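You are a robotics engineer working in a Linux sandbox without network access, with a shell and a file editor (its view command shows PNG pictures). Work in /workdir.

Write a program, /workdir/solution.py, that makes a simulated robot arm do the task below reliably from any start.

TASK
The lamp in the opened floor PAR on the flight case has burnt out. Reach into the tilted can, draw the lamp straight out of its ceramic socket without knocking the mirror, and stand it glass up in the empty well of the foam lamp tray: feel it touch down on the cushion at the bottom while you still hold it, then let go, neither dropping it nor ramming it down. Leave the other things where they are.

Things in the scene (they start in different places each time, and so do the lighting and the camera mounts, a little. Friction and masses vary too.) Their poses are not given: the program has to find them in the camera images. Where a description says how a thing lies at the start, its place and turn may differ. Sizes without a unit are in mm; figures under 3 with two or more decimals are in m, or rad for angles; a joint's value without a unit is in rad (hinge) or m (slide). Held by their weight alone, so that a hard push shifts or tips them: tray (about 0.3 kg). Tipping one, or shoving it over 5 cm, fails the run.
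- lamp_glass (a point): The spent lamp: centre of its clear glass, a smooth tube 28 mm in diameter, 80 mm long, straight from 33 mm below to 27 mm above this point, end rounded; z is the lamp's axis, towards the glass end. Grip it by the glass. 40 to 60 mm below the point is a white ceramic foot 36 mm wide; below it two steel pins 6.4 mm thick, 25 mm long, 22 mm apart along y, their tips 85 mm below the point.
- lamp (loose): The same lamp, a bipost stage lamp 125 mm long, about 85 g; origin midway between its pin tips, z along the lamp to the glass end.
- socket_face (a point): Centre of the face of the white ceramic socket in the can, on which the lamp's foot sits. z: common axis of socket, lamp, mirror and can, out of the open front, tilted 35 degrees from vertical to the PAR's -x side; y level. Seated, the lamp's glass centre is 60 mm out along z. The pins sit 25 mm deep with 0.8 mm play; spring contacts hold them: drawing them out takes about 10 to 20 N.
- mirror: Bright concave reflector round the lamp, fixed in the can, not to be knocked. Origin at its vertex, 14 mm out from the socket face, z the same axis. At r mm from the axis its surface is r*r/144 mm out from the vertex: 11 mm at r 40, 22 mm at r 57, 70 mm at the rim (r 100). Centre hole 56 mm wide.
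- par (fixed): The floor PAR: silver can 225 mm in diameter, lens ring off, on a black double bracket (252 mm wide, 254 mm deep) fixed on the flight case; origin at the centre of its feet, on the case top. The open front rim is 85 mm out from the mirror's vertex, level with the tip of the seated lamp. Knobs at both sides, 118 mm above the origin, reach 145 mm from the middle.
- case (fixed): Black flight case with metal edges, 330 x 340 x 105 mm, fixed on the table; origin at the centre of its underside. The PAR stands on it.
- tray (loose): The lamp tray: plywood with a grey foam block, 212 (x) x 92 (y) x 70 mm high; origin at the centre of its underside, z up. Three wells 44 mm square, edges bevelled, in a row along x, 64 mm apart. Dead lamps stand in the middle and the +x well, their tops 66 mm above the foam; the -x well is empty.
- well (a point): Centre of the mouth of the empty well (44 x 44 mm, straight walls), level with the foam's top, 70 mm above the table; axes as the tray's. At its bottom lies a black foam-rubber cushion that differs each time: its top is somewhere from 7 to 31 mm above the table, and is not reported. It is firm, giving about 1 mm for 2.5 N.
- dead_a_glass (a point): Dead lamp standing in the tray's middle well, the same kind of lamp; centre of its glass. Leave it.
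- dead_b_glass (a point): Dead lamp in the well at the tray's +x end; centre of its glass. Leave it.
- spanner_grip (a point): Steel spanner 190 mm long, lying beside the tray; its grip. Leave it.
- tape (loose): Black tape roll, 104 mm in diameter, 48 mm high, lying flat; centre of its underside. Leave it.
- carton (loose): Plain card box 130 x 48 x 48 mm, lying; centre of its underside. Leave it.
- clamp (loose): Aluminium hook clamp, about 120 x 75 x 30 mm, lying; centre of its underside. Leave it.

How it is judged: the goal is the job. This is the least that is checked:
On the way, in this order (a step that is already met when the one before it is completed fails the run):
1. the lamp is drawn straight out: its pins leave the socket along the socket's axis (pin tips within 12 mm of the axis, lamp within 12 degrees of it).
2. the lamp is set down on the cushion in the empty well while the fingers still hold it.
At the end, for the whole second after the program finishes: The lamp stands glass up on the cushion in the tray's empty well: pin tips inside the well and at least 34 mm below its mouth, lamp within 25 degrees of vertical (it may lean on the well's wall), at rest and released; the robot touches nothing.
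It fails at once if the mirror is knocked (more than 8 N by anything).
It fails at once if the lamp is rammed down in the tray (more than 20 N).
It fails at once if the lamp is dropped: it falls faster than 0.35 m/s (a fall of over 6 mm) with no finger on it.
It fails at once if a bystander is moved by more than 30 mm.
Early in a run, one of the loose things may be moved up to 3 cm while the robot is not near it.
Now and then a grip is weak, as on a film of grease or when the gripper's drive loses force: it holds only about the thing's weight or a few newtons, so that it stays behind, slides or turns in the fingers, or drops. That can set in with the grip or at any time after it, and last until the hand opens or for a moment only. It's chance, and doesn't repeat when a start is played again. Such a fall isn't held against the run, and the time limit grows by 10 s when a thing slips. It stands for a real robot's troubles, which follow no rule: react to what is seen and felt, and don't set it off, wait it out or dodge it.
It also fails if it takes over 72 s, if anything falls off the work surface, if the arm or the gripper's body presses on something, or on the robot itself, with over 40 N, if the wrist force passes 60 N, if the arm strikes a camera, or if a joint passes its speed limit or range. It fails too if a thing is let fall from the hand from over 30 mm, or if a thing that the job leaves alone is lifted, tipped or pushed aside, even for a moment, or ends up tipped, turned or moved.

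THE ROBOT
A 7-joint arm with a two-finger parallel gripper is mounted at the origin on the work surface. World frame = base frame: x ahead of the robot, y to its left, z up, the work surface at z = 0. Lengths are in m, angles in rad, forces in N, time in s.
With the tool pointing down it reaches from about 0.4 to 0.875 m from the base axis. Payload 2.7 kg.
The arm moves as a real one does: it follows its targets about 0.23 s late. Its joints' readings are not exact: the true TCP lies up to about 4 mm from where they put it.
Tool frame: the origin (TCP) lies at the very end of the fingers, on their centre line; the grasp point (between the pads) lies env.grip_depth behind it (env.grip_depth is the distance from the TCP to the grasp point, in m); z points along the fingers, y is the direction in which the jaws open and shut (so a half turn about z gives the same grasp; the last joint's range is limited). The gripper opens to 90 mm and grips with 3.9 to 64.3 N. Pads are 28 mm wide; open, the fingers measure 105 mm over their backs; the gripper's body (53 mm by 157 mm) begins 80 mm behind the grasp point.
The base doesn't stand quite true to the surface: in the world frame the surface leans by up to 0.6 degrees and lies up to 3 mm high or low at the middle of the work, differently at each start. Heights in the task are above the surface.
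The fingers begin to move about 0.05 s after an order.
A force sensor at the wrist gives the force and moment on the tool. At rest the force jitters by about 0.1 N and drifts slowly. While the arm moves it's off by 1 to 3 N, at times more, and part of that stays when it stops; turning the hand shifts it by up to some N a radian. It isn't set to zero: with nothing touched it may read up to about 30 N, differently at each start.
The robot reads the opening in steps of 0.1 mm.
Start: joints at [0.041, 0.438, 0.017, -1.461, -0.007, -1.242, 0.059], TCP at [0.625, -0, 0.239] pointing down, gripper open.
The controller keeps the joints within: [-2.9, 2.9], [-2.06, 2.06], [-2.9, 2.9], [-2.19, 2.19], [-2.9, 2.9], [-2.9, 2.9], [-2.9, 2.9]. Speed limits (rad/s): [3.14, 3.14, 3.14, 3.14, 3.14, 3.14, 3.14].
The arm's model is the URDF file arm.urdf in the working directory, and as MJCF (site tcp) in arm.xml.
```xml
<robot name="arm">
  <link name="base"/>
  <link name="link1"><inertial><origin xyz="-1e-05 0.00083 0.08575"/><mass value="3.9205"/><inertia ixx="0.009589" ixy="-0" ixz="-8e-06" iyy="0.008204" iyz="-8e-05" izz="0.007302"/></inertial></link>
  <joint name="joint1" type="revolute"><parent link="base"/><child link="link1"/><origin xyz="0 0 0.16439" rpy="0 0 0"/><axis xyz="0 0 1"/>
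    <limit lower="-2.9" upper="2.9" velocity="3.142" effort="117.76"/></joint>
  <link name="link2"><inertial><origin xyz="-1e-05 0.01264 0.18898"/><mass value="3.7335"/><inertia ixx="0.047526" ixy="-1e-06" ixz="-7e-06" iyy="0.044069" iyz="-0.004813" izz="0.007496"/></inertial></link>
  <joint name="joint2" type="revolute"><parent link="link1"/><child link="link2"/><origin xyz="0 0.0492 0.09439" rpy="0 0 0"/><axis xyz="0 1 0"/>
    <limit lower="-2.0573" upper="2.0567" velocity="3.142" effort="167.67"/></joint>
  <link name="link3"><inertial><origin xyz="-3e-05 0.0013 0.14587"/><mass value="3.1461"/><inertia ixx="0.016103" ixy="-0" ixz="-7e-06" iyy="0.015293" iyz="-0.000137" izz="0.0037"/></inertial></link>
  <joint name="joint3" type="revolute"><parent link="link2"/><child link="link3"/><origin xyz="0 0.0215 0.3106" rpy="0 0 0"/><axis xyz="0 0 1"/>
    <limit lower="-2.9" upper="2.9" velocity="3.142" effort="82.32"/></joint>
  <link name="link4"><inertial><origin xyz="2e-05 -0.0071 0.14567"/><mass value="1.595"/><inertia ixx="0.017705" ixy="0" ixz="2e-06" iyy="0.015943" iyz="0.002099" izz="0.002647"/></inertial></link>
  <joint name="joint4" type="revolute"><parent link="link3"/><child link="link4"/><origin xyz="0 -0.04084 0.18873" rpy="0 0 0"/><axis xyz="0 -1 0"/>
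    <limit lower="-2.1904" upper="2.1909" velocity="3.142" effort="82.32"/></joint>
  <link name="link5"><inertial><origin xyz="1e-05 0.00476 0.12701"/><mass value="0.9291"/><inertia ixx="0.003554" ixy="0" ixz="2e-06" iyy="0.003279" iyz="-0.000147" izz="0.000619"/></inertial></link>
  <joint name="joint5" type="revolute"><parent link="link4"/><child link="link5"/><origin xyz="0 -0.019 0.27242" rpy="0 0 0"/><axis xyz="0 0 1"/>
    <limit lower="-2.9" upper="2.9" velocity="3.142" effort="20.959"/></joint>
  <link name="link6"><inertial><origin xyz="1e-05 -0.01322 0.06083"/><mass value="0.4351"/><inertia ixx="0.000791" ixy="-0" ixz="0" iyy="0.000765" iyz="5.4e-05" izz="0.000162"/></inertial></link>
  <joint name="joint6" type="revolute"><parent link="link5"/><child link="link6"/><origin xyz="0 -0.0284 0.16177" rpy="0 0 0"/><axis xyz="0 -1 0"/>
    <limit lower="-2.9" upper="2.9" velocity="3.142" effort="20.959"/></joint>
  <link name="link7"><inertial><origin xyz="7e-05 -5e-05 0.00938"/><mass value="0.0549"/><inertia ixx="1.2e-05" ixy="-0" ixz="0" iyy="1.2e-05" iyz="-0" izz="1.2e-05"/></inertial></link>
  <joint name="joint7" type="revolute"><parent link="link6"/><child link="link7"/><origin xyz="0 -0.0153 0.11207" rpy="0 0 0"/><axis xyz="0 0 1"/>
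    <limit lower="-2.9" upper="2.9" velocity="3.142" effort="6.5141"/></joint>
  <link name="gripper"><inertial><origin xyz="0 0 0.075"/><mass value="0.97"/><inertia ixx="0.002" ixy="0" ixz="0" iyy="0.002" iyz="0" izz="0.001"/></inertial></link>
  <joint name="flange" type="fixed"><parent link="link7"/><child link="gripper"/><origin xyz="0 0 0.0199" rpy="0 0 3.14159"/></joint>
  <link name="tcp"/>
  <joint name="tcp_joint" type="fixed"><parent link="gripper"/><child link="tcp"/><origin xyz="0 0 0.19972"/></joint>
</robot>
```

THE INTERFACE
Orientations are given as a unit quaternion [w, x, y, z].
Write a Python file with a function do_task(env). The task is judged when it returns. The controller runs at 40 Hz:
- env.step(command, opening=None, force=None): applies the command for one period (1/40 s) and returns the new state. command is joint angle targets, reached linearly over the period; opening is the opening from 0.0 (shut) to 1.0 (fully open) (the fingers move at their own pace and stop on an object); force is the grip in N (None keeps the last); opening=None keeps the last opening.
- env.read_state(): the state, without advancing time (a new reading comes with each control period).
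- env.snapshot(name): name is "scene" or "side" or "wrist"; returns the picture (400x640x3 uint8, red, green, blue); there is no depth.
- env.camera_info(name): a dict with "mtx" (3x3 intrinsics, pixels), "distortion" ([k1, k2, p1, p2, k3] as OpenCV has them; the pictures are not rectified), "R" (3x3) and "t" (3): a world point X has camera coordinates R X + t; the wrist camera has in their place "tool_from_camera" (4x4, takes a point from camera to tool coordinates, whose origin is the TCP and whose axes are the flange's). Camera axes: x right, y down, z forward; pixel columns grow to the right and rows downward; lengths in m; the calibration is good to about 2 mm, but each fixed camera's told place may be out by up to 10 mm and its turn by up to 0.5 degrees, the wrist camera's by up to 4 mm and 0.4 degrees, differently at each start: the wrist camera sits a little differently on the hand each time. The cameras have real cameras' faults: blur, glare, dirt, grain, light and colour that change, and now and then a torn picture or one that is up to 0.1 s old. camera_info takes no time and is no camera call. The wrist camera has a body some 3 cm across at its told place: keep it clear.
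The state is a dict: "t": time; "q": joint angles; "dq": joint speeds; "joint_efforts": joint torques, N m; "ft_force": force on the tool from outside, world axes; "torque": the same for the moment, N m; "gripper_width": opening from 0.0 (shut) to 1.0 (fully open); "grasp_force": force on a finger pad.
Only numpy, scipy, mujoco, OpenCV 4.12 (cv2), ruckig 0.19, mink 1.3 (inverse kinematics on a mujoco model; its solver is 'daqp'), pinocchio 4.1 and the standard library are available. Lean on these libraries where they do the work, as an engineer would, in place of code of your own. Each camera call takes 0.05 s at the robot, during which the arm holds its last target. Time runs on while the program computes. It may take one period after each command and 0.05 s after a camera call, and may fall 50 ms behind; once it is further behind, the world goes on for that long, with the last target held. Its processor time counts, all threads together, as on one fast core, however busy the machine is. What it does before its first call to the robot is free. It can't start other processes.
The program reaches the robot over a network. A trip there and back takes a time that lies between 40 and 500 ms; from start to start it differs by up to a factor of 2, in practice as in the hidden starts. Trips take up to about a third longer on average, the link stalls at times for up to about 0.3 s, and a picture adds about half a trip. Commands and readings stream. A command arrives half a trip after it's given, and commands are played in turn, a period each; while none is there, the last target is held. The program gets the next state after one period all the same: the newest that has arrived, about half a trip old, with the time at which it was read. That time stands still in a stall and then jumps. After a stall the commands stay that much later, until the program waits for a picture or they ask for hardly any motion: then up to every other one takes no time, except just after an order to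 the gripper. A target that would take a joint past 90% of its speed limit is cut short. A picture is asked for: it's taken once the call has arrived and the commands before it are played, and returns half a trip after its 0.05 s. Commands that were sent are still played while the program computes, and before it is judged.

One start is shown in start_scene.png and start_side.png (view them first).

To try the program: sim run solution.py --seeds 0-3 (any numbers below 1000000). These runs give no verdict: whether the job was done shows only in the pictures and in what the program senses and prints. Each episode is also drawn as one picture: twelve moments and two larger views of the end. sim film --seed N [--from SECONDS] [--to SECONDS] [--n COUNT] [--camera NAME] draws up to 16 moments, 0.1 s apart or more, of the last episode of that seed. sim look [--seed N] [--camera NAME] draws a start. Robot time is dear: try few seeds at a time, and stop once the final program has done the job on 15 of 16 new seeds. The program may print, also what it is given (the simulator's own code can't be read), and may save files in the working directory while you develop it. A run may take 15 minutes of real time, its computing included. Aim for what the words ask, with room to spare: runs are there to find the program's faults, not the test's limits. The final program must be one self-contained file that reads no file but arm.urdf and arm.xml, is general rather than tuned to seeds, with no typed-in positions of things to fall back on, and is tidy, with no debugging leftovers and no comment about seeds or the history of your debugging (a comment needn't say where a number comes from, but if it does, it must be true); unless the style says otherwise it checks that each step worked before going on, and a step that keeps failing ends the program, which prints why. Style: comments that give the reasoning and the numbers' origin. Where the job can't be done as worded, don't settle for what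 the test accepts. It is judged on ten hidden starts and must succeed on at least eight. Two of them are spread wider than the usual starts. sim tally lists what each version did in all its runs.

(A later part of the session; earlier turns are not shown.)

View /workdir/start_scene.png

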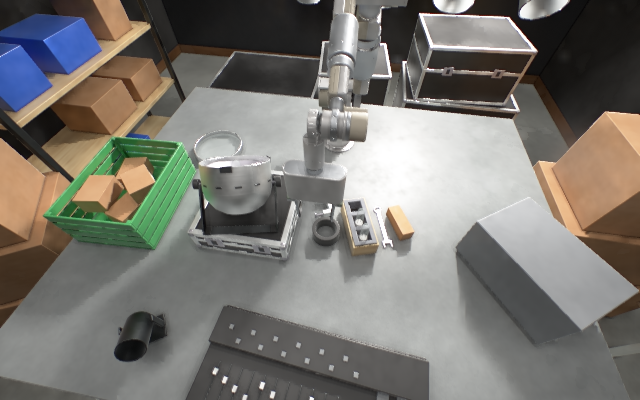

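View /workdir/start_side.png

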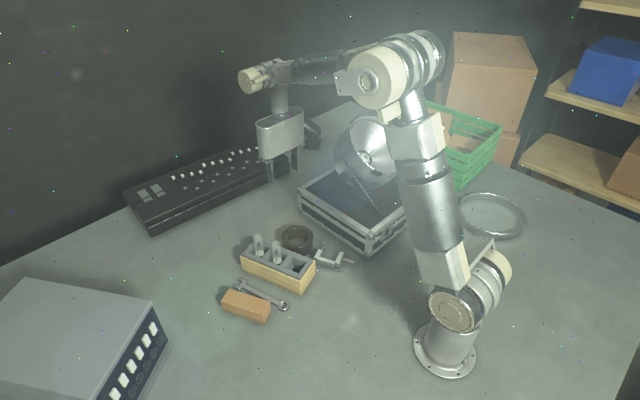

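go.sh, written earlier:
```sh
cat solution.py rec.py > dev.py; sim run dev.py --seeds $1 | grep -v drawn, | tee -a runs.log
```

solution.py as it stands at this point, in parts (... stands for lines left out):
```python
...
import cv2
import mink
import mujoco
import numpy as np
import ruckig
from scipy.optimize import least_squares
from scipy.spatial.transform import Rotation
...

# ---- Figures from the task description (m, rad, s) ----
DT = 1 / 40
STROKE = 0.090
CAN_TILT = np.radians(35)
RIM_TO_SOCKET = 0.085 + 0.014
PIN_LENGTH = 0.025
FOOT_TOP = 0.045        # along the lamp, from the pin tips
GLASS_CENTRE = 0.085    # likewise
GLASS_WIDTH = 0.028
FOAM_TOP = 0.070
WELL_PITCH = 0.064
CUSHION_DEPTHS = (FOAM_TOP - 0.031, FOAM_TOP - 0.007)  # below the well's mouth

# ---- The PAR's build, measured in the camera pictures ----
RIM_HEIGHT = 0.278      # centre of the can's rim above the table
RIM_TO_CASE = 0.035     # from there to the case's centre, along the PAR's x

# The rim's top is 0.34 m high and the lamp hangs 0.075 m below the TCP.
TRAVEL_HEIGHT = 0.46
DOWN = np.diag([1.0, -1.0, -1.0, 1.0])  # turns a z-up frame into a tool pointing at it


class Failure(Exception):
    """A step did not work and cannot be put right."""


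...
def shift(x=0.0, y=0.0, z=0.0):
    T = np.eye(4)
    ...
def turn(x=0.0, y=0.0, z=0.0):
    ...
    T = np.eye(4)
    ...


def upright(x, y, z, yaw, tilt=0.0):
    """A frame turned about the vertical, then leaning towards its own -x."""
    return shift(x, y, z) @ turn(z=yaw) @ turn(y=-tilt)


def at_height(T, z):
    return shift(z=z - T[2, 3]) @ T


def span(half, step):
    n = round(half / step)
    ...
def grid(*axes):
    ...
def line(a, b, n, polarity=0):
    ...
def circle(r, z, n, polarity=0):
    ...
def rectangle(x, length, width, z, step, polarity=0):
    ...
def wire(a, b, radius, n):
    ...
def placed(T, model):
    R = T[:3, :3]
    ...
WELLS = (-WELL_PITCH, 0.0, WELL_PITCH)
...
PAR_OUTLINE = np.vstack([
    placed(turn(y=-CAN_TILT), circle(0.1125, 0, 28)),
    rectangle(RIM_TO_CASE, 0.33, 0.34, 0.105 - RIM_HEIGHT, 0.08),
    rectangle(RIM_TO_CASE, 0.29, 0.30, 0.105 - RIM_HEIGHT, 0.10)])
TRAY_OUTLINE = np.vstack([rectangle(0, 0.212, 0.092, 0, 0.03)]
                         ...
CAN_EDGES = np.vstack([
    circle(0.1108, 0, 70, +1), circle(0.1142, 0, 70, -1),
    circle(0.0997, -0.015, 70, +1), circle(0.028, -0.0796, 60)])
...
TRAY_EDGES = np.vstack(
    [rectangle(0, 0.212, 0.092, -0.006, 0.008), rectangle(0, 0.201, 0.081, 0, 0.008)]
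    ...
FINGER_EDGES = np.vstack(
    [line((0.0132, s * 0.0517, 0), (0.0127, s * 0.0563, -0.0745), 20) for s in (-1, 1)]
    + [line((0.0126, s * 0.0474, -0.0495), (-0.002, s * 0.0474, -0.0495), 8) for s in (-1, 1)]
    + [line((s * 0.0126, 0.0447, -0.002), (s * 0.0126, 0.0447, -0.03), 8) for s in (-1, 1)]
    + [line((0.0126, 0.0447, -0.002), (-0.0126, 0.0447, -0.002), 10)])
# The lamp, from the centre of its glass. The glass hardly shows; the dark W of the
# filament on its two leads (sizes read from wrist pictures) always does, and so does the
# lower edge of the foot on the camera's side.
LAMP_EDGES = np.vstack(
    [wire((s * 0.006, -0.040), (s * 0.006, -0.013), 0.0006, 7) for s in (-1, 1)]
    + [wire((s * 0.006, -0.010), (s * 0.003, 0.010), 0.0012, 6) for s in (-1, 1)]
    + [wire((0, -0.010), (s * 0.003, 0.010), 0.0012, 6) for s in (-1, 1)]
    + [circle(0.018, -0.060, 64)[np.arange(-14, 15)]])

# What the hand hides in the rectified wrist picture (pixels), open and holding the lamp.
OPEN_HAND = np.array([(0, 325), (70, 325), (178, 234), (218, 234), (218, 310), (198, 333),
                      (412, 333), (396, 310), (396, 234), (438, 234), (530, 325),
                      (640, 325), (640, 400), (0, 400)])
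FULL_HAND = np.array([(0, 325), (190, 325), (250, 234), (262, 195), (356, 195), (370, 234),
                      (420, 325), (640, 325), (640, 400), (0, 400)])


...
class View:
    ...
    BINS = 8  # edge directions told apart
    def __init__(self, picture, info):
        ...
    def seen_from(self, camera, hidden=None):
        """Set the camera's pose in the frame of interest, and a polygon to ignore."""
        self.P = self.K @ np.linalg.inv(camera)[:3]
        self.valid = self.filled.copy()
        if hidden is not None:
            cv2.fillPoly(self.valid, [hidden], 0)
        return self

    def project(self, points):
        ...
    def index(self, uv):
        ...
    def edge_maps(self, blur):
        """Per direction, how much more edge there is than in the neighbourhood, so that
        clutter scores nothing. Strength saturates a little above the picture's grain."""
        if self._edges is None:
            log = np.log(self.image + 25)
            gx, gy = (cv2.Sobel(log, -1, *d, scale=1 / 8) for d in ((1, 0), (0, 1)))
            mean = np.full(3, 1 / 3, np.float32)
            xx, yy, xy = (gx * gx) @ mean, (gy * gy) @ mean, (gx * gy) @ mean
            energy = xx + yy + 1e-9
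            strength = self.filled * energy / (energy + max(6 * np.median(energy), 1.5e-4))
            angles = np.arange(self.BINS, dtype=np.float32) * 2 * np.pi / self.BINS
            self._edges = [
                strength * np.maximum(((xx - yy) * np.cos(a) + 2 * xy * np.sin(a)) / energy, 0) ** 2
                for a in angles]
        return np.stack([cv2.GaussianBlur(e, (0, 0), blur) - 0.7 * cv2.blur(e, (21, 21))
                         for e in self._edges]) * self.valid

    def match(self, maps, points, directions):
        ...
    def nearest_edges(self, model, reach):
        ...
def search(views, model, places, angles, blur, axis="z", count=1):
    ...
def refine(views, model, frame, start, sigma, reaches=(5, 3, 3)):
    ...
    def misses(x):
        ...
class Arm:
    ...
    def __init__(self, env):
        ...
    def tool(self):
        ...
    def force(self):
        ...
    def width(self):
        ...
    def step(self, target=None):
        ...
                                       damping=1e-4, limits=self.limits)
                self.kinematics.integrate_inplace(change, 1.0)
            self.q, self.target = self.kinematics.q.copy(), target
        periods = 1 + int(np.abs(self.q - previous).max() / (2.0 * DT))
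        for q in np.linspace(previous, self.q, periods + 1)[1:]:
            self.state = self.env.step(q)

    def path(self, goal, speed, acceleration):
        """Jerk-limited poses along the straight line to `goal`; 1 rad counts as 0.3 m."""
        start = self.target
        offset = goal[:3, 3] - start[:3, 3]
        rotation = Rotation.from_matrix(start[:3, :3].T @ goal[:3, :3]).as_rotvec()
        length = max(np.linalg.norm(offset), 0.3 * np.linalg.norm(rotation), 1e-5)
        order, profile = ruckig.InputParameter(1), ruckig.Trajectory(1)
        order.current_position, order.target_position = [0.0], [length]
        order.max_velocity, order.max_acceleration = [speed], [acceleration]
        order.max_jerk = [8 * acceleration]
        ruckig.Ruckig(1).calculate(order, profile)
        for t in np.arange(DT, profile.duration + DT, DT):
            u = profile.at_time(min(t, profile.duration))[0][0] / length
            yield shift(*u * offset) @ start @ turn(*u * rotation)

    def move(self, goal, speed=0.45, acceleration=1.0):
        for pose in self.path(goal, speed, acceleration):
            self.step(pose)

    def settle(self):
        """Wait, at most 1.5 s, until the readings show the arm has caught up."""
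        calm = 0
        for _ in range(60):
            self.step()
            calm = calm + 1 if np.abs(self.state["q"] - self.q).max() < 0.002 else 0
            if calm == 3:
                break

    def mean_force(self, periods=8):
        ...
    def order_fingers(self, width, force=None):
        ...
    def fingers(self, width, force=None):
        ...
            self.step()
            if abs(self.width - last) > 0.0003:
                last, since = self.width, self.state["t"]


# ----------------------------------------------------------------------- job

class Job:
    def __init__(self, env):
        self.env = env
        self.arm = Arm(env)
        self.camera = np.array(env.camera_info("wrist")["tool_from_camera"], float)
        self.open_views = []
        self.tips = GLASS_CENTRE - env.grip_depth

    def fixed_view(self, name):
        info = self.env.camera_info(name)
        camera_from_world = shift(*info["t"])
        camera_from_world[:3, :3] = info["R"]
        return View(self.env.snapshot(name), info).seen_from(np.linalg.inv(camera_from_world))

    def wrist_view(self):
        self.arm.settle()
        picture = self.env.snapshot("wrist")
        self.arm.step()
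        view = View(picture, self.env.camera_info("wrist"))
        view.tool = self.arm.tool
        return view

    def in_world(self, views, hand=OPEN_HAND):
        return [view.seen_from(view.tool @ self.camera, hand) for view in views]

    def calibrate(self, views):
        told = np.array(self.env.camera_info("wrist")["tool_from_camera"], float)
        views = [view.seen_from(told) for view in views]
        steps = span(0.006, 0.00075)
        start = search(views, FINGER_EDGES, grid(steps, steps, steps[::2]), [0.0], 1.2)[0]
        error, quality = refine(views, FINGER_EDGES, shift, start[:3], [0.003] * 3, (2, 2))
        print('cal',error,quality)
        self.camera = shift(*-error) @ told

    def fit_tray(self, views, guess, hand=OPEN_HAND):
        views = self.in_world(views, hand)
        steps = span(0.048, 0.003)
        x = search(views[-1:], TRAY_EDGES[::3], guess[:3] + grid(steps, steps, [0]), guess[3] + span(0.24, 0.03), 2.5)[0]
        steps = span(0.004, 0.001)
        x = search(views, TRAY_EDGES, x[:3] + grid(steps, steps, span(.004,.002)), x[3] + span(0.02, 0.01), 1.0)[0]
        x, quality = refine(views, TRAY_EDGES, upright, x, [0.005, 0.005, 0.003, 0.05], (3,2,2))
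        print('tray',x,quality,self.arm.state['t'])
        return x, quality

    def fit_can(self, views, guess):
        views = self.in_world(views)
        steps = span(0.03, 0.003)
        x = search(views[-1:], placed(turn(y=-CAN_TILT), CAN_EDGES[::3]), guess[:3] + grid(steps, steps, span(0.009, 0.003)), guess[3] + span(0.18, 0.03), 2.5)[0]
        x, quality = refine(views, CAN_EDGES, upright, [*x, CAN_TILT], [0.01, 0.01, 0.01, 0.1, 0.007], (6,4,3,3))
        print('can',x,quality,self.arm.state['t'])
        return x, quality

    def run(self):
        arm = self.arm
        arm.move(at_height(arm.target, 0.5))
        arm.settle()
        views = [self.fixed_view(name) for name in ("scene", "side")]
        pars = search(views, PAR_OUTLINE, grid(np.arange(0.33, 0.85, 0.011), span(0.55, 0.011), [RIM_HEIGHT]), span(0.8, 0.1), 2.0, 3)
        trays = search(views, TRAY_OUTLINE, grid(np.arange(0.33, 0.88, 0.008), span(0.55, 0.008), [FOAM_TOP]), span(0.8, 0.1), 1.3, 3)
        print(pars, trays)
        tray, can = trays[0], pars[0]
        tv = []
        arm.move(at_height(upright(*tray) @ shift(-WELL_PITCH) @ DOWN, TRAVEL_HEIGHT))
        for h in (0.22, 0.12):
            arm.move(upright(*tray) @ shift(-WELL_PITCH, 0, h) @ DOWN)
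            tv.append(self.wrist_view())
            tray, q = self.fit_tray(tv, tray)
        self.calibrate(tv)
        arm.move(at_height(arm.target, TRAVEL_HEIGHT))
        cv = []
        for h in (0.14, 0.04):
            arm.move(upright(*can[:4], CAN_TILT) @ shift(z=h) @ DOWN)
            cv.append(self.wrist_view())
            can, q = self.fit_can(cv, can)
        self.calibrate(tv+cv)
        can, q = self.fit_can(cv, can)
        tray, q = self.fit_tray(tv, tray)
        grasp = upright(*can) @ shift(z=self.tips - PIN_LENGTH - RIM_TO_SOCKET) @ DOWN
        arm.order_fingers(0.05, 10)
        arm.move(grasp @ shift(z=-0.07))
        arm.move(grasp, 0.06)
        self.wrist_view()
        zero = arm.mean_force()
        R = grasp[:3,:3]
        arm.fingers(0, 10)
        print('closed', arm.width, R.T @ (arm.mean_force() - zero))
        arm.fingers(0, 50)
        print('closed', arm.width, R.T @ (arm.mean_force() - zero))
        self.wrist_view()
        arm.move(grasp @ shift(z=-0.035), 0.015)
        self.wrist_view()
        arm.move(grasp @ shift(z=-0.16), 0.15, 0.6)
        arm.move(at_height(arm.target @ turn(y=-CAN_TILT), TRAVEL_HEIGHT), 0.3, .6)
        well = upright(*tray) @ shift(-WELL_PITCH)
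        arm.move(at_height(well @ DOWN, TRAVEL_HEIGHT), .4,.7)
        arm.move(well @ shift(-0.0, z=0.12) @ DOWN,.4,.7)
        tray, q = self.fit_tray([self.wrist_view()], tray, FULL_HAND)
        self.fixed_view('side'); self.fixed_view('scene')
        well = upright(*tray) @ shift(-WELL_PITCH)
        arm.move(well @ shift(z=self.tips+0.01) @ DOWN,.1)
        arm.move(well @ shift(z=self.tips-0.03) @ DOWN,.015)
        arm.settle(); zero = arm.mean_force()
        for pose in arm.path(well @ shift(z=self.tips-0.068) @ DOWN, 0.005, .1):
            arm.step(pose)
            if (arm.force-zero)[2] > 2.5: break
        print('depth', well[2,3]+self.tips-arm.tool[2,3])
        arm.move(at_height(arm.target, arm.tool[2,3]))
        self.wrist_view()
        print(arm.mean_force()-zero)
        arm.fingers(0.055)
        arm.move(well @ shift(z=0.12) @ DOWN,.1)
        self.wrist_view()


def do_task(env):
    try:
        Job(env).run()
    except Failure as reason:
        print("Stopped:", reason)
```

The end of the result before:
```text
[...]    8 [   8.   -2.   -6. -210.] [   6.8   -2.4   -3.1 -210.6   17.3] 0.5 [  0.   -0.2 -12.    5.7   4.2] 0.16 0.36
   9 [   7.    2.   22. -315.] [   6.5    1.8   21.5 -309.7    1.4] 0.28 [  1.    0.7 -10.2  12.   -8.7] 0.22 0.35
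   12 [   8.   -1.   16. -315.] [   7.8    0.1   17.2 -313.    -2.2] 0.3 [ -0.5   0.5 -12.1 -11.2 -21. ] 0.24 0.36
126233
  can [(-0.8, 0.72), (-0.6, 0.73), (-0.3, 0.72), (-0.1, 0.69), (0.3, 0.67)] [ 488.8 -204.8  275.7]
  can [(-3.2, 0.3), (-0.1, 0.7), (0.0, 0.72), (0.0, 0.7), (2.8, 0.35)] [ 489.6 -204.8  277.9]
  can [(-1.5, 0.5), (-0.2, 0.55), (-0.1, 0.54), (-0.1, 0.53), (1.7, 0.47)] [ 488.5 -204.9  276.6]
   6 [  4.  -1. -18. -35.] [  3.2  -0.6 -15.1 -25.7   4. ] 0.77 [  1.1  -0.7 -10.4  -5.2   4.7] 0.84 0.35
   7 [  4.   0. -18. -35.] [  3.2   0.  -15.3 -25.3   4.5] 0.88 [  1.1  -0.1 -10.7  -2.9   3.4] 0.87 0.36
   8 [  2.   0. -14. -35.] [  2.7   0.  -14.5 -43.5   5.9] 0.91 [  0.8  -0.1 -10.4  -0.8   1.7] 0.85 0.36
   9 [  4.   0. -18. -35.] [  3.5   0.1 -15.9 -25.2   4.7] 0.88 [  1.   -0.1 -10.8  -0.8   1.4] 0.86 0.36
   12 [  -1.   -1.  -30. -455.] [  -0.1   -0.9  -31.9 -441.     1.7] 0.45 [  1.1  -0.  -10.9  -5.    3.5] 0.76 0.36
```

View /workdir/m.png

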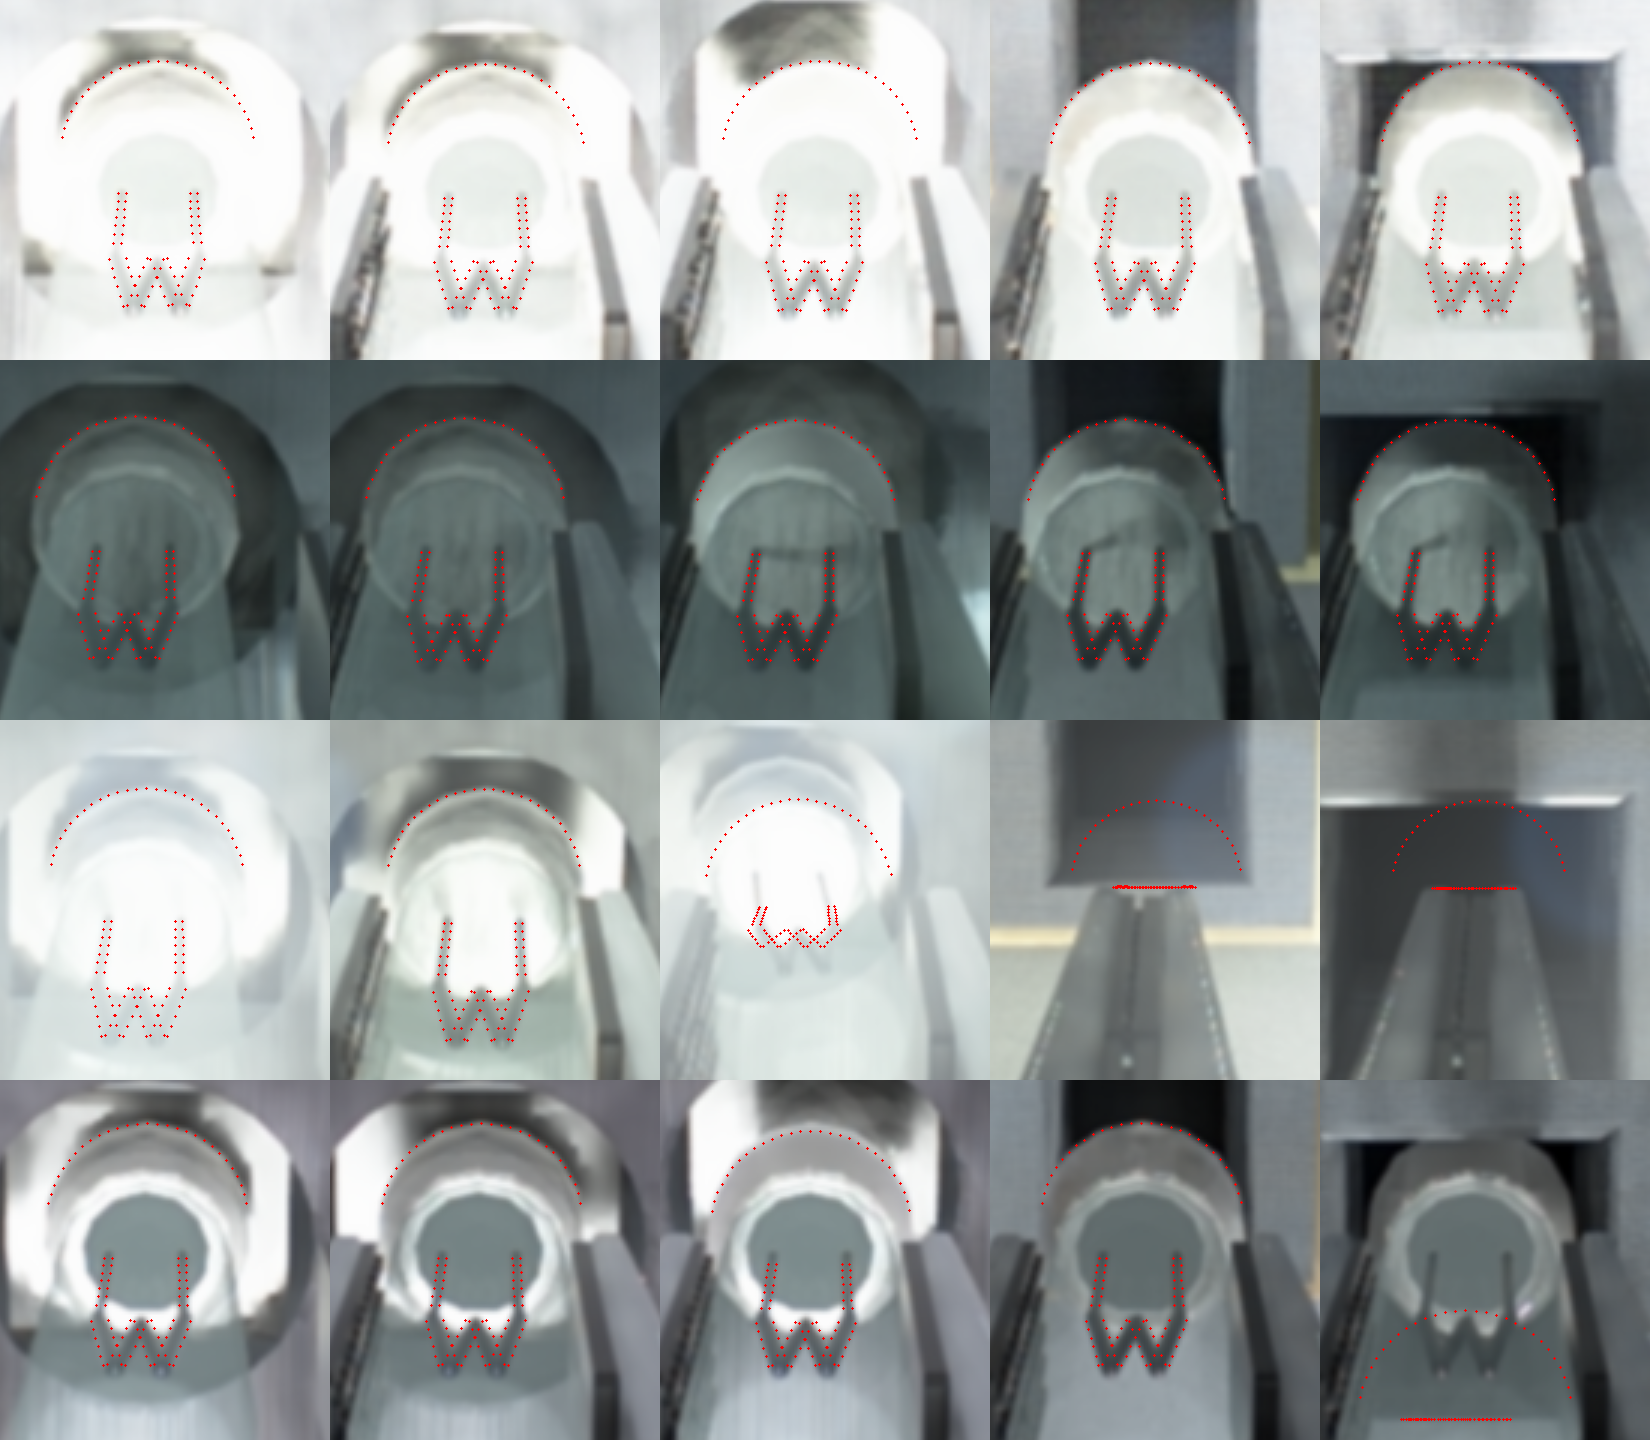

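```bash
cd /workdir; cat > t9.py <<'E'
from solution import *
import pickle
np.set_printoptions(precision=2,suppress=True,linewidth=200)
cal={111203:[-1.9,1.8,-.7],78732:[-1.2,-2.1,-.2],131653:[-2.3,1.1,1.2],126233:[.6,.7,-1.7]}
V=[]
for n in cal:
    pics=pickle.load(open(f'data/r_{n}.pkl','rb'))[1];C=shift(*-np.array(cal[n])/1e3)@pics[9][2]['tool_from_camera']
    V+=[View(pics[i][1],pics[i][2]).seen_from(np.linalg.inv(shift(z=-.0115)@DOWN)@C) for i in ((6,7,8,9) if n!=131653 else (6,7))]
def model(p):
    yl,rl,z0,z1,yt,rw,rf,r2,z2=p/1e3
    return np.vstack([wire((s*yl,-.04),(s*yl,z0-.003),rl,7) for s in (-1,1)]+[wire((s*yl,z0),(s*yt,z1),rw,6) for s in (-1,1)]+[wire((0,z0),(s*yt,z1),rw,6) for s in (-1,1)]+[circle(rf,-.06,64)[np.arange(-14,15)],circle(r2,z2,48,1)[np.arange(-12,13)]])
p0=np.r_[6,.6,-10,10,3,1.2,18,10.5,-40,np.zeros(5*len(V))];p=p0.copy();sig=np.r_[[2]*9,[1,1,.7,8,10]*len(V)]
def M(p): 
    m=model(p[:9]);return [placed(shift(*x[:3])@turn(x[4],x[3]),m) for x in p[9:].reshape(-1,5)/1e3]
for reach in (5,4,3,2,2):
    E=[v.nearest_edges(m,reach) for v,m in zip(V,M(p))]
    p=least_squares(lambda p:np.r_[np.concatenate([((v.project(m[:,:3])-e[0])*e[1]).sum(1)[e[2]] for v,m,e in zip(V,M(p),E)])*.5,(p-p0)/sig],p,loss='soft_l1').x
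    print(p[:9])
print(p[9:].reshape(-1,5),[e[2][-25:].mean().round(1) for e in E])
E
python3 t9.py
```

```text
[  6.09   0.74  -9.21   7.17   2.98   1.09  18.    10.22 -43.47]
[  6.09   0.74  -9.29   7.45   2.94   1.08  17.97  10.27 -43.5 ]
[  6.09   0.74  -9.28   7.61   2.93   1.07  17.96  10.22 -43.41]
[  6.1    0.73  -9.55   8.01   2.93   1.04  17.94  10.21 -42.6 ]
[  6.1    0.73  -9.54   7.96   2.93   1.04  17.96  10.24 -41.77]
[[-0.15 -0.46 -0.11  0.94 10.46]
 [-0.58  0.09  0.05  1.24  9.26]
 [-0.49  0.06  0.12 -1.73 -2.54]
 [-0.28  0.04  0.17  0.18 -2.68]
 [ 0.22 -0.17 -0.08  0.63  5.96]
 [-0.08  0.12  0.04  0.42  3.46]
 [-0.04  0.11 -0.09  5.09  1.27]
 [ 0.12  0.11 -0.13  5.79  1.03]
 [-1.13  1.73  0.16 -1.07 -1.17]
 [-1.51 -0.11  0.27 -3.81  4.22]
 [ 0.94  0.75 -0.18  0.38  3.34]
 [ 0.93  0.11 -0.04 -1.89  3.64]
 [ 0.85  0.13 -0.1  -0.23  1.56]
 [ 0.99  0.09 -0.08 -1.61 -0.13]] [np.float64(1.0), np.float64(1.0), np.float64(1.0), np.float64(1.0), np.float64(0.6), np.float64(0.4), np.float64(0.4), np.float64(0.6), np.float64(0.4), np.float64(0.4), np.float64(1.0), np.float64(1.0), np.float64(1.0), np.float64(1.0)]
```

```bash
cd /workdir; python3 - <<'E'
s=open('solution.py').read()
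a=s.index('LAMP_EDGES = ');b=s.index('\n# What the hand hides')
s=s[:a]+'''LAMP_EDGES = np.vstack(
    [wire((s * 0.0061, -0.040), (s * 0.0061, -0.0125), 0.0007, 7) for s in (-1, 1)]
    + [wire((s * 0.0061, -0.0095), (s * 0.003, 0.008), 0.0011, 6) for s in (-1, 1)]
    + [wire((0, -0.0095), (s * 0.003, 0.008), 0.0011, 6) for s in (-1, 1)]
    + [circle(0.018, -0.060, 80)[np.arange(-18, 19)]])
'''+s[b:]

a=s.index('    def path(self');b=s.index('    def settle(self')
s=s[:a]+'''    def path(self, goals, speed, acceleration):
        """Jerk-limited poses along straight legs through `goals`; 1 rad counts as 0.25 m.
        Each leg starts 0.4 s before the last one ends, which rounds a corner by about 1 cm."""
        start = previous = self.target
        legs, begin, end = [], 0.0, 0.0
        for goal in goals:
            offset = goal[:3, 3] - previous[:3, 3]
            rotation = Rotation.from_matrix(previous[:3, :3].T @ goal[:3, :3]).as_rotvec()
            length = max(np.linalg.norm(offset), 0.25 * np.linalg.norm(rotation), 1e-5)
            order, profile = ruckig.InputParameter(1), ruckig.Trajectory(1)
            order.current_position, order.target_position = [0.0], [length]
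            order.max_velocity, order.max_acceleration = [speed], [acceleration]
            order.max_jerk = [8 * acceleration]
            ruckig.Ruckig(1).calculate(order, profile)
            legs.append((begin, profile, offset / length, rotation / length))
            end = max(end, begin + profile.duration)
            begin, previous = max(begin, end - 0.4), goal
        for t in np.arange(DT, end + DT, DT):
            pose = start
            for begin, profile, offset, rotation in legs:
                done = profile.at_time(np.clip(t - begin, 0, profile.duration))[0][0]
                pose = shift(*done * offset) @ pose @ turn(*done * rotation)
            yield pose

    def move(self, *goals, speed=0.45, acceleration=1.0):
        for pose in self.path(goals, speed, acceleration):
            self.step(pose)

    def move_guarded(self, goal, speed):
        """A slow move that goes back and gives False if it meets anything. The 5 N lie
        above the sensor's error in motion."""
        start, zero = self.target, self.mean_force(3)
        for pose in self.path([goal], speed, 0.4):
            self.step(pose)
            if np.linalg.norm(self.force - zero) > 5.0:
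                self.move(start, speed=speed)
                return False
        return True

'''+s[b:]

a=s.index('class Job:')
s=s[:a]+'''class Job:
    """The steps of the task. A tray is (x, y, z, yaw) of the middle of its foam's top, a can
    (x, y, z, yaw, tilt) of its rim; a lamp's frame is at the centre of its glass."""

    def __init__(self, env):
        self.env = env
        self.arm = Arm(env)
        self.camera = np.array(env.camera_info("wrist")["tool_from_camera"], float)
        # The lamp in the tool frame, as meant and as last seen. Gripping at the glass's centre
        # keeps the fingertips 10 mm above the foam even on the lowest cushion.
        self.meant = shift(z=-env.grip_depth) @ DOWN
        self.held = self.meant

    def run(self):
        cans, trays = self.survey()
        tray, tray_views = self.find_tray(trays)
        can, can_views = self.find_can(cans)
        self.calibrate_camera(tray_views + can_views)
        rim = upright(*self.refit_can(can_views, can)[0])
        self.draw_out(rim @ shift(z=-RIM_TO_SOCKET - PIN_LENGTH))
        well = self.carry(rim, tray)
        self.set_down(well)
        self.arm.move(shift(z=0.12) @ self.arm.target, speed=0.15)
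        self.arm.settle()
        print("Done: the lamp stands on the cushion in the well.")

    # ---- looking

    def fixed_view(self, name):
        info = self.env.camera_info(name)
        camera_from_world = shift(*info["t"])
        camera_from_world[:3, :3] = info["R"]
        return View(self.env.snapshot(name), info).seen_from(np.linalg.inv(camera_from_world))

    def wrist_view(self):
        """Taken at rest, so that a late or torn picture still shows the true pose."""
        self.arm.settle()
        picture = self.env.snapshot("wrist")
        self.arm.step()
        view = View(picture, self.env.camera_info("wrist"))
        view.tool = self.arm.tool
        return view

    def in_world(self, views, hand=OPEN_HAND):
        return [view.seen_from(view.tool @ self.camera, hand) for view in views]

    def survey(self):
        """Likely cans and trays, best first and good to 1 or 2 cm, from the fixed cameras."""
        self.arm.move(at_height(self.arm.target, TRAVEL_HEIGHT + 0.04))  # out of their way
        self.arm.settle()
        views = [self.fixed_view(name) for name in ("scene", "side")]

        def in_reach(step, z):
            places = grid(np.arange(0.25, 0.92, step), span(0.62, step), [z])
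            radius = np.hypot(*places[:, :2].T)
            return places[(radius > 0.38) & (radius < 0.94)]

        cans = search(views, PAR_OUTLINE, in_reach(0.011, RIM_HEIGHT), span(1.0, 0.1), 2.0, count=3)
        places = in_reach(0.008, FOAM_TOP)
        case = (upright(*cans[0]) @ shift(RIM_TO_CASE))[:2, 3]
        places = places[np.linalg.norm(places[:, :2] - case, axis=1) > 0.22]  # not on the case
        return cans, search(views, TRAY_OUTLINE, places, span(1.2, 0.1), 1.3, count=4)

    def find_tray(self, guesses):
        """Confirm a tray from above before the lamp is touched, then look closer."""
        for guess in guesses:
            self.arm.move(at_height(well_of(guess) @ DOWN, TRAVEL_HEIGHT - 0.05))
            views = [self.wrist_view()]
            tray, quality = self.fit_tray(self.in_world(views), guess)
            if quality > GOOD_FIT:
                self.arm.move(well_of(tray) @ shift(z=0.2) @ DOWN)
                views.append(self.wrist_view())
                tray, quality = self.fit_tray(self.in_world(views[1:]), tray)
                if quality > GOOD_FIT:
                    return tray, views
                self.arm.move(at_height(self.arm.target, TRAVEL_HEIGHT))
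        raise Failure("the lamp tray was not found.")

    @staticmethod
    def fit_tray(views, guess):
        """The first search covers a mix-up by one well, or a tray that has been moved."""
        places = guess[:3] + grid(span(0.078, 0.003), span(0.054, 0.003), [0])
        x = search(views, TRAY_EDGES[::4], places, guess[3] + span(0.32, 0.04), 2.0)[0]
        places = x[:3] + grid(span(0.004, 0.001), span(0.004, 0.001), [0])
        x = search(views, TRAY_EDGES, places, x[3] + span(0.03, 0.01), 1.0)[0]
        r = refine(views, TRAY_EDGES, upright, x, (0.005, 0.005, 0.003, 0.05), (3, 2, 2))
        print('tray', *r) #DEV
        return r

    def find_can(self, guesses):
        """Look down the can's axis: first with the whole rim in view, then from closer."""
        for guess in guesses:
            above = upright(*guess, CAN_TILT) @ shift(z=0.14) @ DOWN
            self.arm.move(at_height(self.arm.target, TRAVEL_HEIGHT - 0.03),
                          at_height(above, TRAVEL_HEIGHT - 0.03), above)
            views = self.in_world([self.wrist_view()])
            places = guess[:3] + grid(span(0.039, 0.003), span(0.039, 0.003), span(0.008, 0.004))
            x = search(views, placed(turn(y=-CAN_TILT), CAN_EDGES[::4]), places,
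                       guess[3] + span(0.24, 0.06), 2.5)[0]
            can, quality = self.refit_can(views, x)
            if quality > GOOD_FIT:
                self.arm.move(upright(*can) @ shift(z=0.04) @ DOWN)
                return can, views + [self.wrist_view()]
        raise Failure("the PAR's can was not found.")

    def refit_can(self, views, guess):
        """The rim barely shows the yaw, so several are tried and the best fit kept."""
        views = self.in_world(views)
        fits = [refine(views, CAN_EDGES, upright, (*guess[:3], guess[3] + change, CAN_TILT),
                       (0.01, 0.01, 0.01, 0.1, 0.007), (6, 4, 3, 3)) for change in (-0.08, 0, 0.08)]
        print('can', *max(fits, key=lambda fit: fit[1]), self.arm.state['t']) #DEV
        return max(fits, key=lambda fit: fit[1])

    def calibrate_camera(self, views):
        """The wrist camera's told place is out by up to 4 mm, which is all the room the foot
        has in the well. Move it so that the fingers appear where they are."""
        views = [view.seen_from(self.camera) for view in views]
        steps = span(0.0053, 0.00075)
        start = search(views, FINGER_EDGES, grid(steps, steps, span(0.003, 0.0015)), [0], 1.2)[0]
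        error, quality = refine(views, FINGER_EDGES, shift, start[:3], [0.002] * 3, (2, 2))
        print('cal', error, quality) #DEV
        if quality < GOOD_FIT:
            raise Failure("the wrist camera does not show the fingers.")
        self.camera = shift(*-error) @ self.camera

    def see_lamp(self, view, expected):
        """The lamp in the tool frame, or None. If it isn't where `expected`, look where a slip
        can take it: along its axis, and turned about the line between the pads."""
        view.seen_from(np.linalg.inv(expected) @ self.camera)

        def frame(x, y, z, pitch, roll):
            return shift(x, y, z) @ turn(roll, pitch)

        def fit(start, reaches):
            return refine([view], LAMP_EDGES, frame, start, (0.001, 0.002, 0.003, 0.03, 0.03), reaches)

        x, quality = fit(np.zeros(5), (5, 3, 2, 2))
        print('lamp', x, quality, self.arm.state['t']) #DEV
        if quality < 0.65:
            places = grid(span(0.012, 0.001), span(0.004, 0.001), np.arange(-0.048, 0.03, 0.003))
            for pitch in span(0.63, 0.09):
                start = search([view], LAMP_EDGES[::3], places, pitch + span(0.03, 0.03), 1.0, "y")[0]
                x, quality = max((x, quality), fit((*start, 0), (3, 2)), key=lambda f: f[1])
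            print('  searched', x, quality) #DEV
        return expected @ frame(*x) if quality > 0.5 else None

    # ---- handling

    def tool_for(self, tips):
        """The tool pose that puts the held lamp's pin tips at the frame `tips`."""
        return tips @ shift(z=GLASS_CENTRE) @ np.linalg.inv(self.held)

    def tips_in(self, frame):
        """Where the pin tips are now, in the coordinates of `frame`."""
        return (np.linalg.inv(frame) @ self.arm.tool @ self.held @ shift(z=-GLASS_CENTRE))[:3, 3]

    def holding(self):
        return abs(self.arm.width - GLASS_WIDTH) < 0.005

    def look_at_lamp(self, view=None):
        """Update `held`; a picture that doesn't show the lamp is taken once more."""
        for _ in range(2):
            seen = self.see_lamp(view or self.wrist_view(), self.held)
            if seen is not None:
                self.held = seen
                return True
            view = None
        return False

    def grip(self, tips):
        """Close on the glass of a lamp that is supported with its pin tips at `tips`."""
        self.held = self.meant
        for _ in range(3):
            if self.arm.move_guarded(self.tool_for(tips), 0.06):
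                self.arm.settle()
                self.unloaded = self.arm.mean_force(5)
                self.arm.fingers(0, GRIP_FORCE)
                if self.holding() and self.arm.state["grasp_force"] > 0.7 * GRIP_FORCE:
                    return
                print("The grip is not firm; opening and gripping again.")
                self.arm.fingers(CLEAR_WIDTH)
        raise Failure("no firm grip on the lamp's glass.")

    def draw_out(self, seated):
        """Pull until the camera shows the pins free. `seated` is their tips' frame."""
        self.arm.order_fingers(CLEAR_WIDTH)
        self.arm.move(self.tool_for(seated @ shift(z=0.065)))  # fingertips 13 mm from the glass
        drawn = 0.0
        for _ in range(4):
            if not self.holding():
                self.grip(seated @ shift(z=drawn))
            self.pull(seated, PIN_LENGTH + 0.008 - drawn, from_seat=drawn < 0.004)
            seen = self.look_at_lamp()
            drawn = max(self.tips_in(seated)[2], 0.0) if seen else 0.0
            print('drawn', drawn) #DEV
            if drawn > PIN_LENGTH + 0.002 and self.holding():
                return
            # Pins that are nearly out might not keep the lamp if the hand opened: pull on.
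            if drawn < 0.6 * PIN_LENGTH:
                print("The lamp stayed in its socket; gripping again.")
                self.arm.fingers(CLEAR_WIDTH)
        raise Failure("the lamp does not come out of its socket.")

    def pull(self, seated, distance, from_seat):
        """Move out along the socket's axis, yielding sideways: the joints' friction makes the
        arm stray by some mm when it reverses, which would lever on the pins."""
        arm, axis = self.arm, seated[:3, 2]
        start, give, resistance = self.tips_in(seated)[2], np.zeros(3), 0.0
        for pose in arm.path([shift(*distance * axis) @ arm.target], 0.015, 0.1):
            force = arm.force - self.unloaded
            resistance = max(resistance, -force @ axis)
            # 0.5 mm/s per N: well damped for an arm of 2 to 3 N/mm that answers 0.4 s late.
            give += 0.0005 * DT * (force - (force @ axis) * axis)
            arm.step(shift(*give) @ pose)
            if np.linalg.norm(force) > 40:  # twice what the contacts should take
                arm.move(arm.tool)
                break
            if from_seat and self.tips_in(seated)[2] - start > 0.009 and resistance < 3:
                break  # no pull of the contacts: the fingers are sliding on the glass
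        print('pull', resistance, give) #DEV

    def carry(self, rim, tray):
        """Out of the can, upright over its rim, and down to the well's mouth. Gives the well."""
        out = rim @ shift(z=0.03)
        raised = shift(*out[:2, 3], CARRY_HEIGHT) @ turn(z=tray[3])
        # Stop above the dead lamps' tops (66 mm) first, in case the tray has been moved.
        goals = [out, raised, at_height(well_of(tray), CARRY_HEIGHT), well_of(tray) @ shift(z=0.085)]
        self.move_lamp(goals, 0.45)
        tray = self.aim(tray)
        self.move_lamp([well_of(tray) @ shift(z=0.08), well_of(tray) @ shift(z=0.0)], 0.12)
        return well_of(self.aim(tray))

    def move_lamp(self, goals, speed):
        """Take the pin tips through `goals`, adding less than a tenth to the lamp's weight."""
        for pose in self.arm.path([self.tool_for(goal) for goal in goals], speed, 0.8):
            self.arm.step(pose)
            if self.arm.width < GLASS_WIDTH / 2:
                raise Failure("the lamp slipped out of the fingers on the way.")

    def aim(self, tray):
        """Measure the tray and the held lamp in one picture, so that camera errors cancel."""
        for _ in range(3):
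            view = self.wrist_view()
            found, quality = self.fit_tray(self.in_world([view], FULL_HAND), tray)
            if quality > GOOD_FIT and self.look_at_lamp(view):
                return found
        raise Failure("the lamp and the well can't both be seen.")

    def set_down(self, well):
        """Lower the lamp on to the cushion, let go, and check that it stands there."""
        for _ in range(3):
            felt = self.lower(well)
            seen = self.look_at_lamp()
            depth = -self.tips_in(well)[2]
            print('down', felt, seen, self.tips_in(well)) #DEV
            if self.holding() and seen and depth < CUSHION_DEPTHS[0] - 0.006:
                print("The lamp caught above the cushion; lifting it to try again.")
                self.move_lamp([well], 0.03)
                continue
            self.arm.fingers(CLEAR_WIDTH)
            if not self.look_at_lamp():
                raise Failure("the lamp is not to be seen in the well.")
            x, y, z = self.tips_in(well)
            print('stands', x, y, z) #DEV
            if max(abs(x), abs(y)) > 0.022 or z > -0.030:
                raise Failure("the lamp does not stand in the well.")
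            if felt:
                return
            print("The lamp slid in the fingers before a touch was felt; setting it down again.")
            self.grip(well @ shift(z=z))
            self.move_lamp([well @ shift(z=z + 0.010)], 0.02)
            self.look_at_lamp()
        raise Failure("no touch-down on the cushion was felt.")

    def lower(self, well):
        """Go down until something bears the lamp; False if nothing is felt.

        The arm runs on for about 0.3 s after a touch is read. At 4 mm/s that is 1.2 mm, or 3 N
        on the cushion. The sensor drifts, so a touch is a rise over the readings of 1 s ago.
        """
        arm = self.arm
        depth = -self.tips_in(well)[2]
        arm.move(self.tool_for(well @ shift(z=-depth)), speed=0.02)
        history = [arm.mean_force(5)[2]] * 60
        clock = [-2.0, -1.0]
        while depth < CUSHION_DEPTHS[1] + 0.008 and arm.target[2, 3] > well[2, 3] + 0.001:
            if not self.holding():
                return False
            clock.append(arm.state["t"])
            if clock[-1] == clock[-3]:  # the link is stalled: don't go down blind
                arm.step()
                continue
            depth += DT * (0.012 if depth < CUSHION_DEPTHS[0] - 0.006 else 0.004)
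            arm.step(self.tool_for(well @ shift(z=-depth)))
            history.append(arm.force[2])
            free = np.median(history[-60:-25])
            if np.mean(history[-2:]) - free > 1.8:
                arm.move(at_height(arm.target, (arm.target[2, 3] + arm.tool[2, 3]) / 2))
                arm.mean_force(12)
                load = arm.mean_force(4)[2] - free
                print('touch', depth, load) #DEV
                if load > 1.5:  # still there at rest, so not an error of the moving sensor
                    return True
                history = history[:-25] + [free] * 25
        return False


def do_task(env):
    try:
        Job(env).run()
    except Failure as reason:
        print("Stopped:", reason)
'''
s=s.replace('''# The rim's top is 0.34 m high and the lamp hangs 0.075 m below the TCP.
TRAVEL_HEIGHT = 0.46
''','''# ---- Choices ----
TRAVEL_HEIGHT = 0.46    # of the empty hand; the top of the can's rim is 0.34 m high
CARRY_HEIGHT = 0.385    # of the carried lamp's pin tips
CLEAR_WIDTH = 0.056     # 14 mm of room beside the glass, over 20 mm to the mirror
GRIP_FORCE = 50.0       # two pads draw 20 N even at a friction coefficient of 0.2
GOOD_FIT = 0.42
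''').replace('''def at_height(''','''def well_of(tray):
    """The frame of the empty well's mouth."""
    return upright(*tray) @ shift(-WELL_PITCH)


def at_height(''').replace('''FOOT_TOP = 0.045        # along the lamp, from the pin tips
GLASS_CENTRE = 0.085    # likewise''','GLASS_CENTRE = 0.085    # along the lamp, from the pin tips')
s=s.replace('''        return np.stack([cv2.GaussianBlur(e, (0, 0), blur) - 0.7 * cv2.blur(e, (21, 21))
                         for e in self._edges]) * self.valid''','''        if blur not in self._maps:
            self._maps[blur] = self.valid * np.stack(
                [cv2.GaussianBlur(e, (0, 0), blur) - 0.7 * cv2.blur(e, (21, 21)) for e in self._edges])
        return self._maps[blur]''').replace('''        self.valid = self.filled.copy()
''','''        self.valid = self.filled.copy()
        self._maps = {}
''')
open('solution.py','w').write(s)
E
sh go.sh 2-5
```

```text
seed 2: ran (40.0 s, 3.45 s of it while the program computed)
  peaks (forces smoothed over 0.04 s; joint_speed as a share of its limit): {'wrist_N': 12.61, 'joint_speed': 0.47}
  printed:
    tray [ 0.5096 -0.3457  0.0682 -0.3171] 0.6923076923076923
    tray [ 0.511  -0.3445  0.0663 -0.3157] 0.6416666666666667
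    can [ 0.5765  0.2139  0.2804 -0.1186  0.6154] 0.7453703703703703 12.3
    cal [-0.0024  0.0011  0.0011] 0.8353658536585366
    can [ 0.5779  0.2144  0.2822 -0.0959  0.6151] 0.6130653266331658 14.05
    pull 8.397815104486712 [0.0009 0.0077 0.0001]
    lamp [-0.0006 -0.0002  0.0027 -0.0016 -0.0026] 0.8761061946902655 20.6417
    drawn 0.035534482447490384
    tray [ 0.5124 -0.3433  0.0659 -0.315 ] 0.6176470588235294
    lamp [-0.      0.     -0.0001  0.0016  0.0001] 0.8849557522123894 25.35
    tray [ 0.5132 -0.3423  0.0667 -0.3143] 0.6530612244897959
    lamp [ 0.      0.      0.0001 -0.0006 -0.0011] 0.9203539823008849 27.1833
    touch 0.05148589923562892 8.987078569820492
    lamp [-0.      0.      0.0002  0.0026 -0.0001] 0.8495575221238938 36.0333
    down True True [ 0.0001 -0.0002 -0.0498]
    lamp [ 0.0002  0.0001 -0.0006 -0.0005 -0.0006] 0.8584070796460177 37.0167
    stands -4.307211674984217e-05 -6.844972845148383e-05 -0.05131645843301718
    Done: the lamp stands on the cushion in the well.
    data/r_131653.pkl
seed 3: ran (40.86 s, 4.25 s of it while the program computed)
  peaks (forces smoothed over 0.04 s; joint_speed as a share of its limit): {'wrist_N': 13.2, 'joint_speed': 0.55}
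  printed:
    tray [ 0.5599  0.2198  0.0689 -0.2419] 0.6958041958041958
    tray [ 0.5606  0.2199  0.0682 -0.2385] 0.6833333333333333
    can [ 0.4884 -0.2056  0.2774 -0.0055  0.6134] 0.7183098591549296 12.1417
    cal [ 0.0006  0.0007 -0.0017] 0.850609756097561
    can [ 0.4886 -0.2051  0.2769  0.0046  0.6184] 0.5569620253164557 14.0333
    pull 8.724334033725864 [ 0.0001 -0.0061  0.0001]
    lamp [ 0.0003  0.0001 -0.0007 -0.008   0.0015] 0.8849557522123894 20.9583
    drawn 0.03217155642741755
    tray [ 0.5596  0.2218  0.0659 -0.2343] 0.6473988439306358
    lamp [ 0.0001 -0.     -0.0001  0.0013 -0.0011] 0.9203539823008849 25.4667
    tray [ 0.5595  0.2226  0.0652 -0.2323] 0.7114093959731543
    lamp [ 0.0001 -0.      0.0003  0.0001  0.0002] 0.9292035398230089 27.3583
    touch 0.05078016982917468 9.139667803330749
    lamp [ 0.0001 -0.      0.0003  0.0012  0.0006] 0.7964601769911505 36.0667
    down True True [ 0.0006 -0.0003 -0.0489]
    lamp [ 0.0005 -0.0001 -0.0001 -0.0201 -0.0005] 0.3008849557522124 37.1333
      searched [ 0.0117 -0.0006  0.0094  0.1385  0.0063] 0.8761061946902655
    stands -2.5992193880535613e-06 0.00015548263501718605 -0.039667174318675315
    Done: the lamp stands on the cushion in the well.
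    data/r_126233.pkl
seed 4: ran (38.86 s, 3.66 s of it while the program computed)
  peaks (forces smoothed over 0.04 s; joint_speed as a share of its limit): {'wrist_N': 12.7, 'joint_speed': 0.45}
  printed:
    tray [ 0.5519 -0.3053  0.0681 -0.2284] 0.693950177935943
    tray [ 0.5541 -0.3044  0.0682 -0.2257] 0.6244725738396625
    can [ 0.5505  0.2033  0.2815 -0.1312  0.611 ] 0.8155737704918032 12.35
    cal [0.0013 0.0007 0.0032] 0.8262195121951219
    can [ 0.5475  0.2042  0.2837 -0.1206  0.612 ] 0.7149643705463183 14.175
    pull 7.968646696052815 [0.0018 0.0077 0.0006]
    lamp [-0.0006  0.      0.0021  0.0014 -0.0004] 0.9026548672566371 20.5583
    drawn 0.03499624314550599
    tray [ 0.5532 -0.3033  0.0709 -0.2245] 0.6511627906976745
    lamp [-0.      0.     -0.     -0.0007 -0.0005] 0.8672566371681416 25.125
    tray [ 0.5543 -0.3029  0.0724 -0.2234] 0.6688741721854304
    lamp [ 0.      0.      0.0001 -0.0002  0.0002] 0.9026548672566371 27.0083
    touch 0.04751430834178697 4.031300955678605
    lamp [ 0.      0.      0.0002 -0.0002 -0.0001] 0.8584070796460177 34.65
    down True True [ 0.0002 -0.0001 -0.0467]
    lamp [ 0.0005  0.0006 -0.0016  0.0096 -0.0062] 0.8938053097345132 35.6833
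    stands -0.00020665945338141877 2.9346011019233133e-05 -0.04833339143107324
    Done: the lamp stands on the cushion in the well.
    data/r_87129.pkl
seed 5: ran (37.19 s, 3.36 s of it while the program computed)
  peaks (forces smoothed over 0.04 s; joint_speed as a share of its limit): {'wrist_N': 9.1, 'joint_speed': 0.55}
  printed:
    tray [ 0.5353  0.158   0.069  -0.3272] 0.6888111888111889
    tray [ 0.5357  0.1584  0.0684 -0.3244] 0.6916666666666667
    can [ 0.6004 -0.2582  0.2771 -0.0893  0.6127] 0.6851851851851852 11.3417
    cal [0.0035 0.0015 0.0018] 0.8689024390243902
    can [ 0.5966 -0.2564  0.2776 -0.0838  0.6141] 0.583756345177665 13.0833
    pull 7.048077164918615 [-0.0011 -0.0013 -0.0007]
    lamp [-0.     -0.0001  0.0006  0.0073  0.0026] 0.9203539823008849 19.0667
    drawn 0.03348348416047735
    tray [ 0.533   0.162   0.0689 -0.3233] 0.6627218934911243
    lamp [ 0.0001 -0.     -0.0001 -0.0027  0.0034] 0.9380530973451328 23.4917
    tray [ 0.5322  0.1629  0.0701 -0.3222] 0.5695364238410596
    lamp [ 0.0001 -0.      0.0002  0.0007 -0.0012] 0.9469026548672567 25.3
    touch 0.048389310138488274 4.016940028519285
    lamp [0.0001 0.     0.0001 0.0046 0.    ] 0.9026548672566371 33.1667
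    down True True [ 0.     -0.0001 -0.0477]
    lamp [-0.0003 -0.0003  0.0013 -0.0005  0.004 ] 0.9292035398230089 34.25
    stands -0.0002579448496068661 -6.378071497149893e-05 -0.046409531131829926
    Done: the lamp stands on the cushion in the well.
    data/r_131800.pkl
4 run
```

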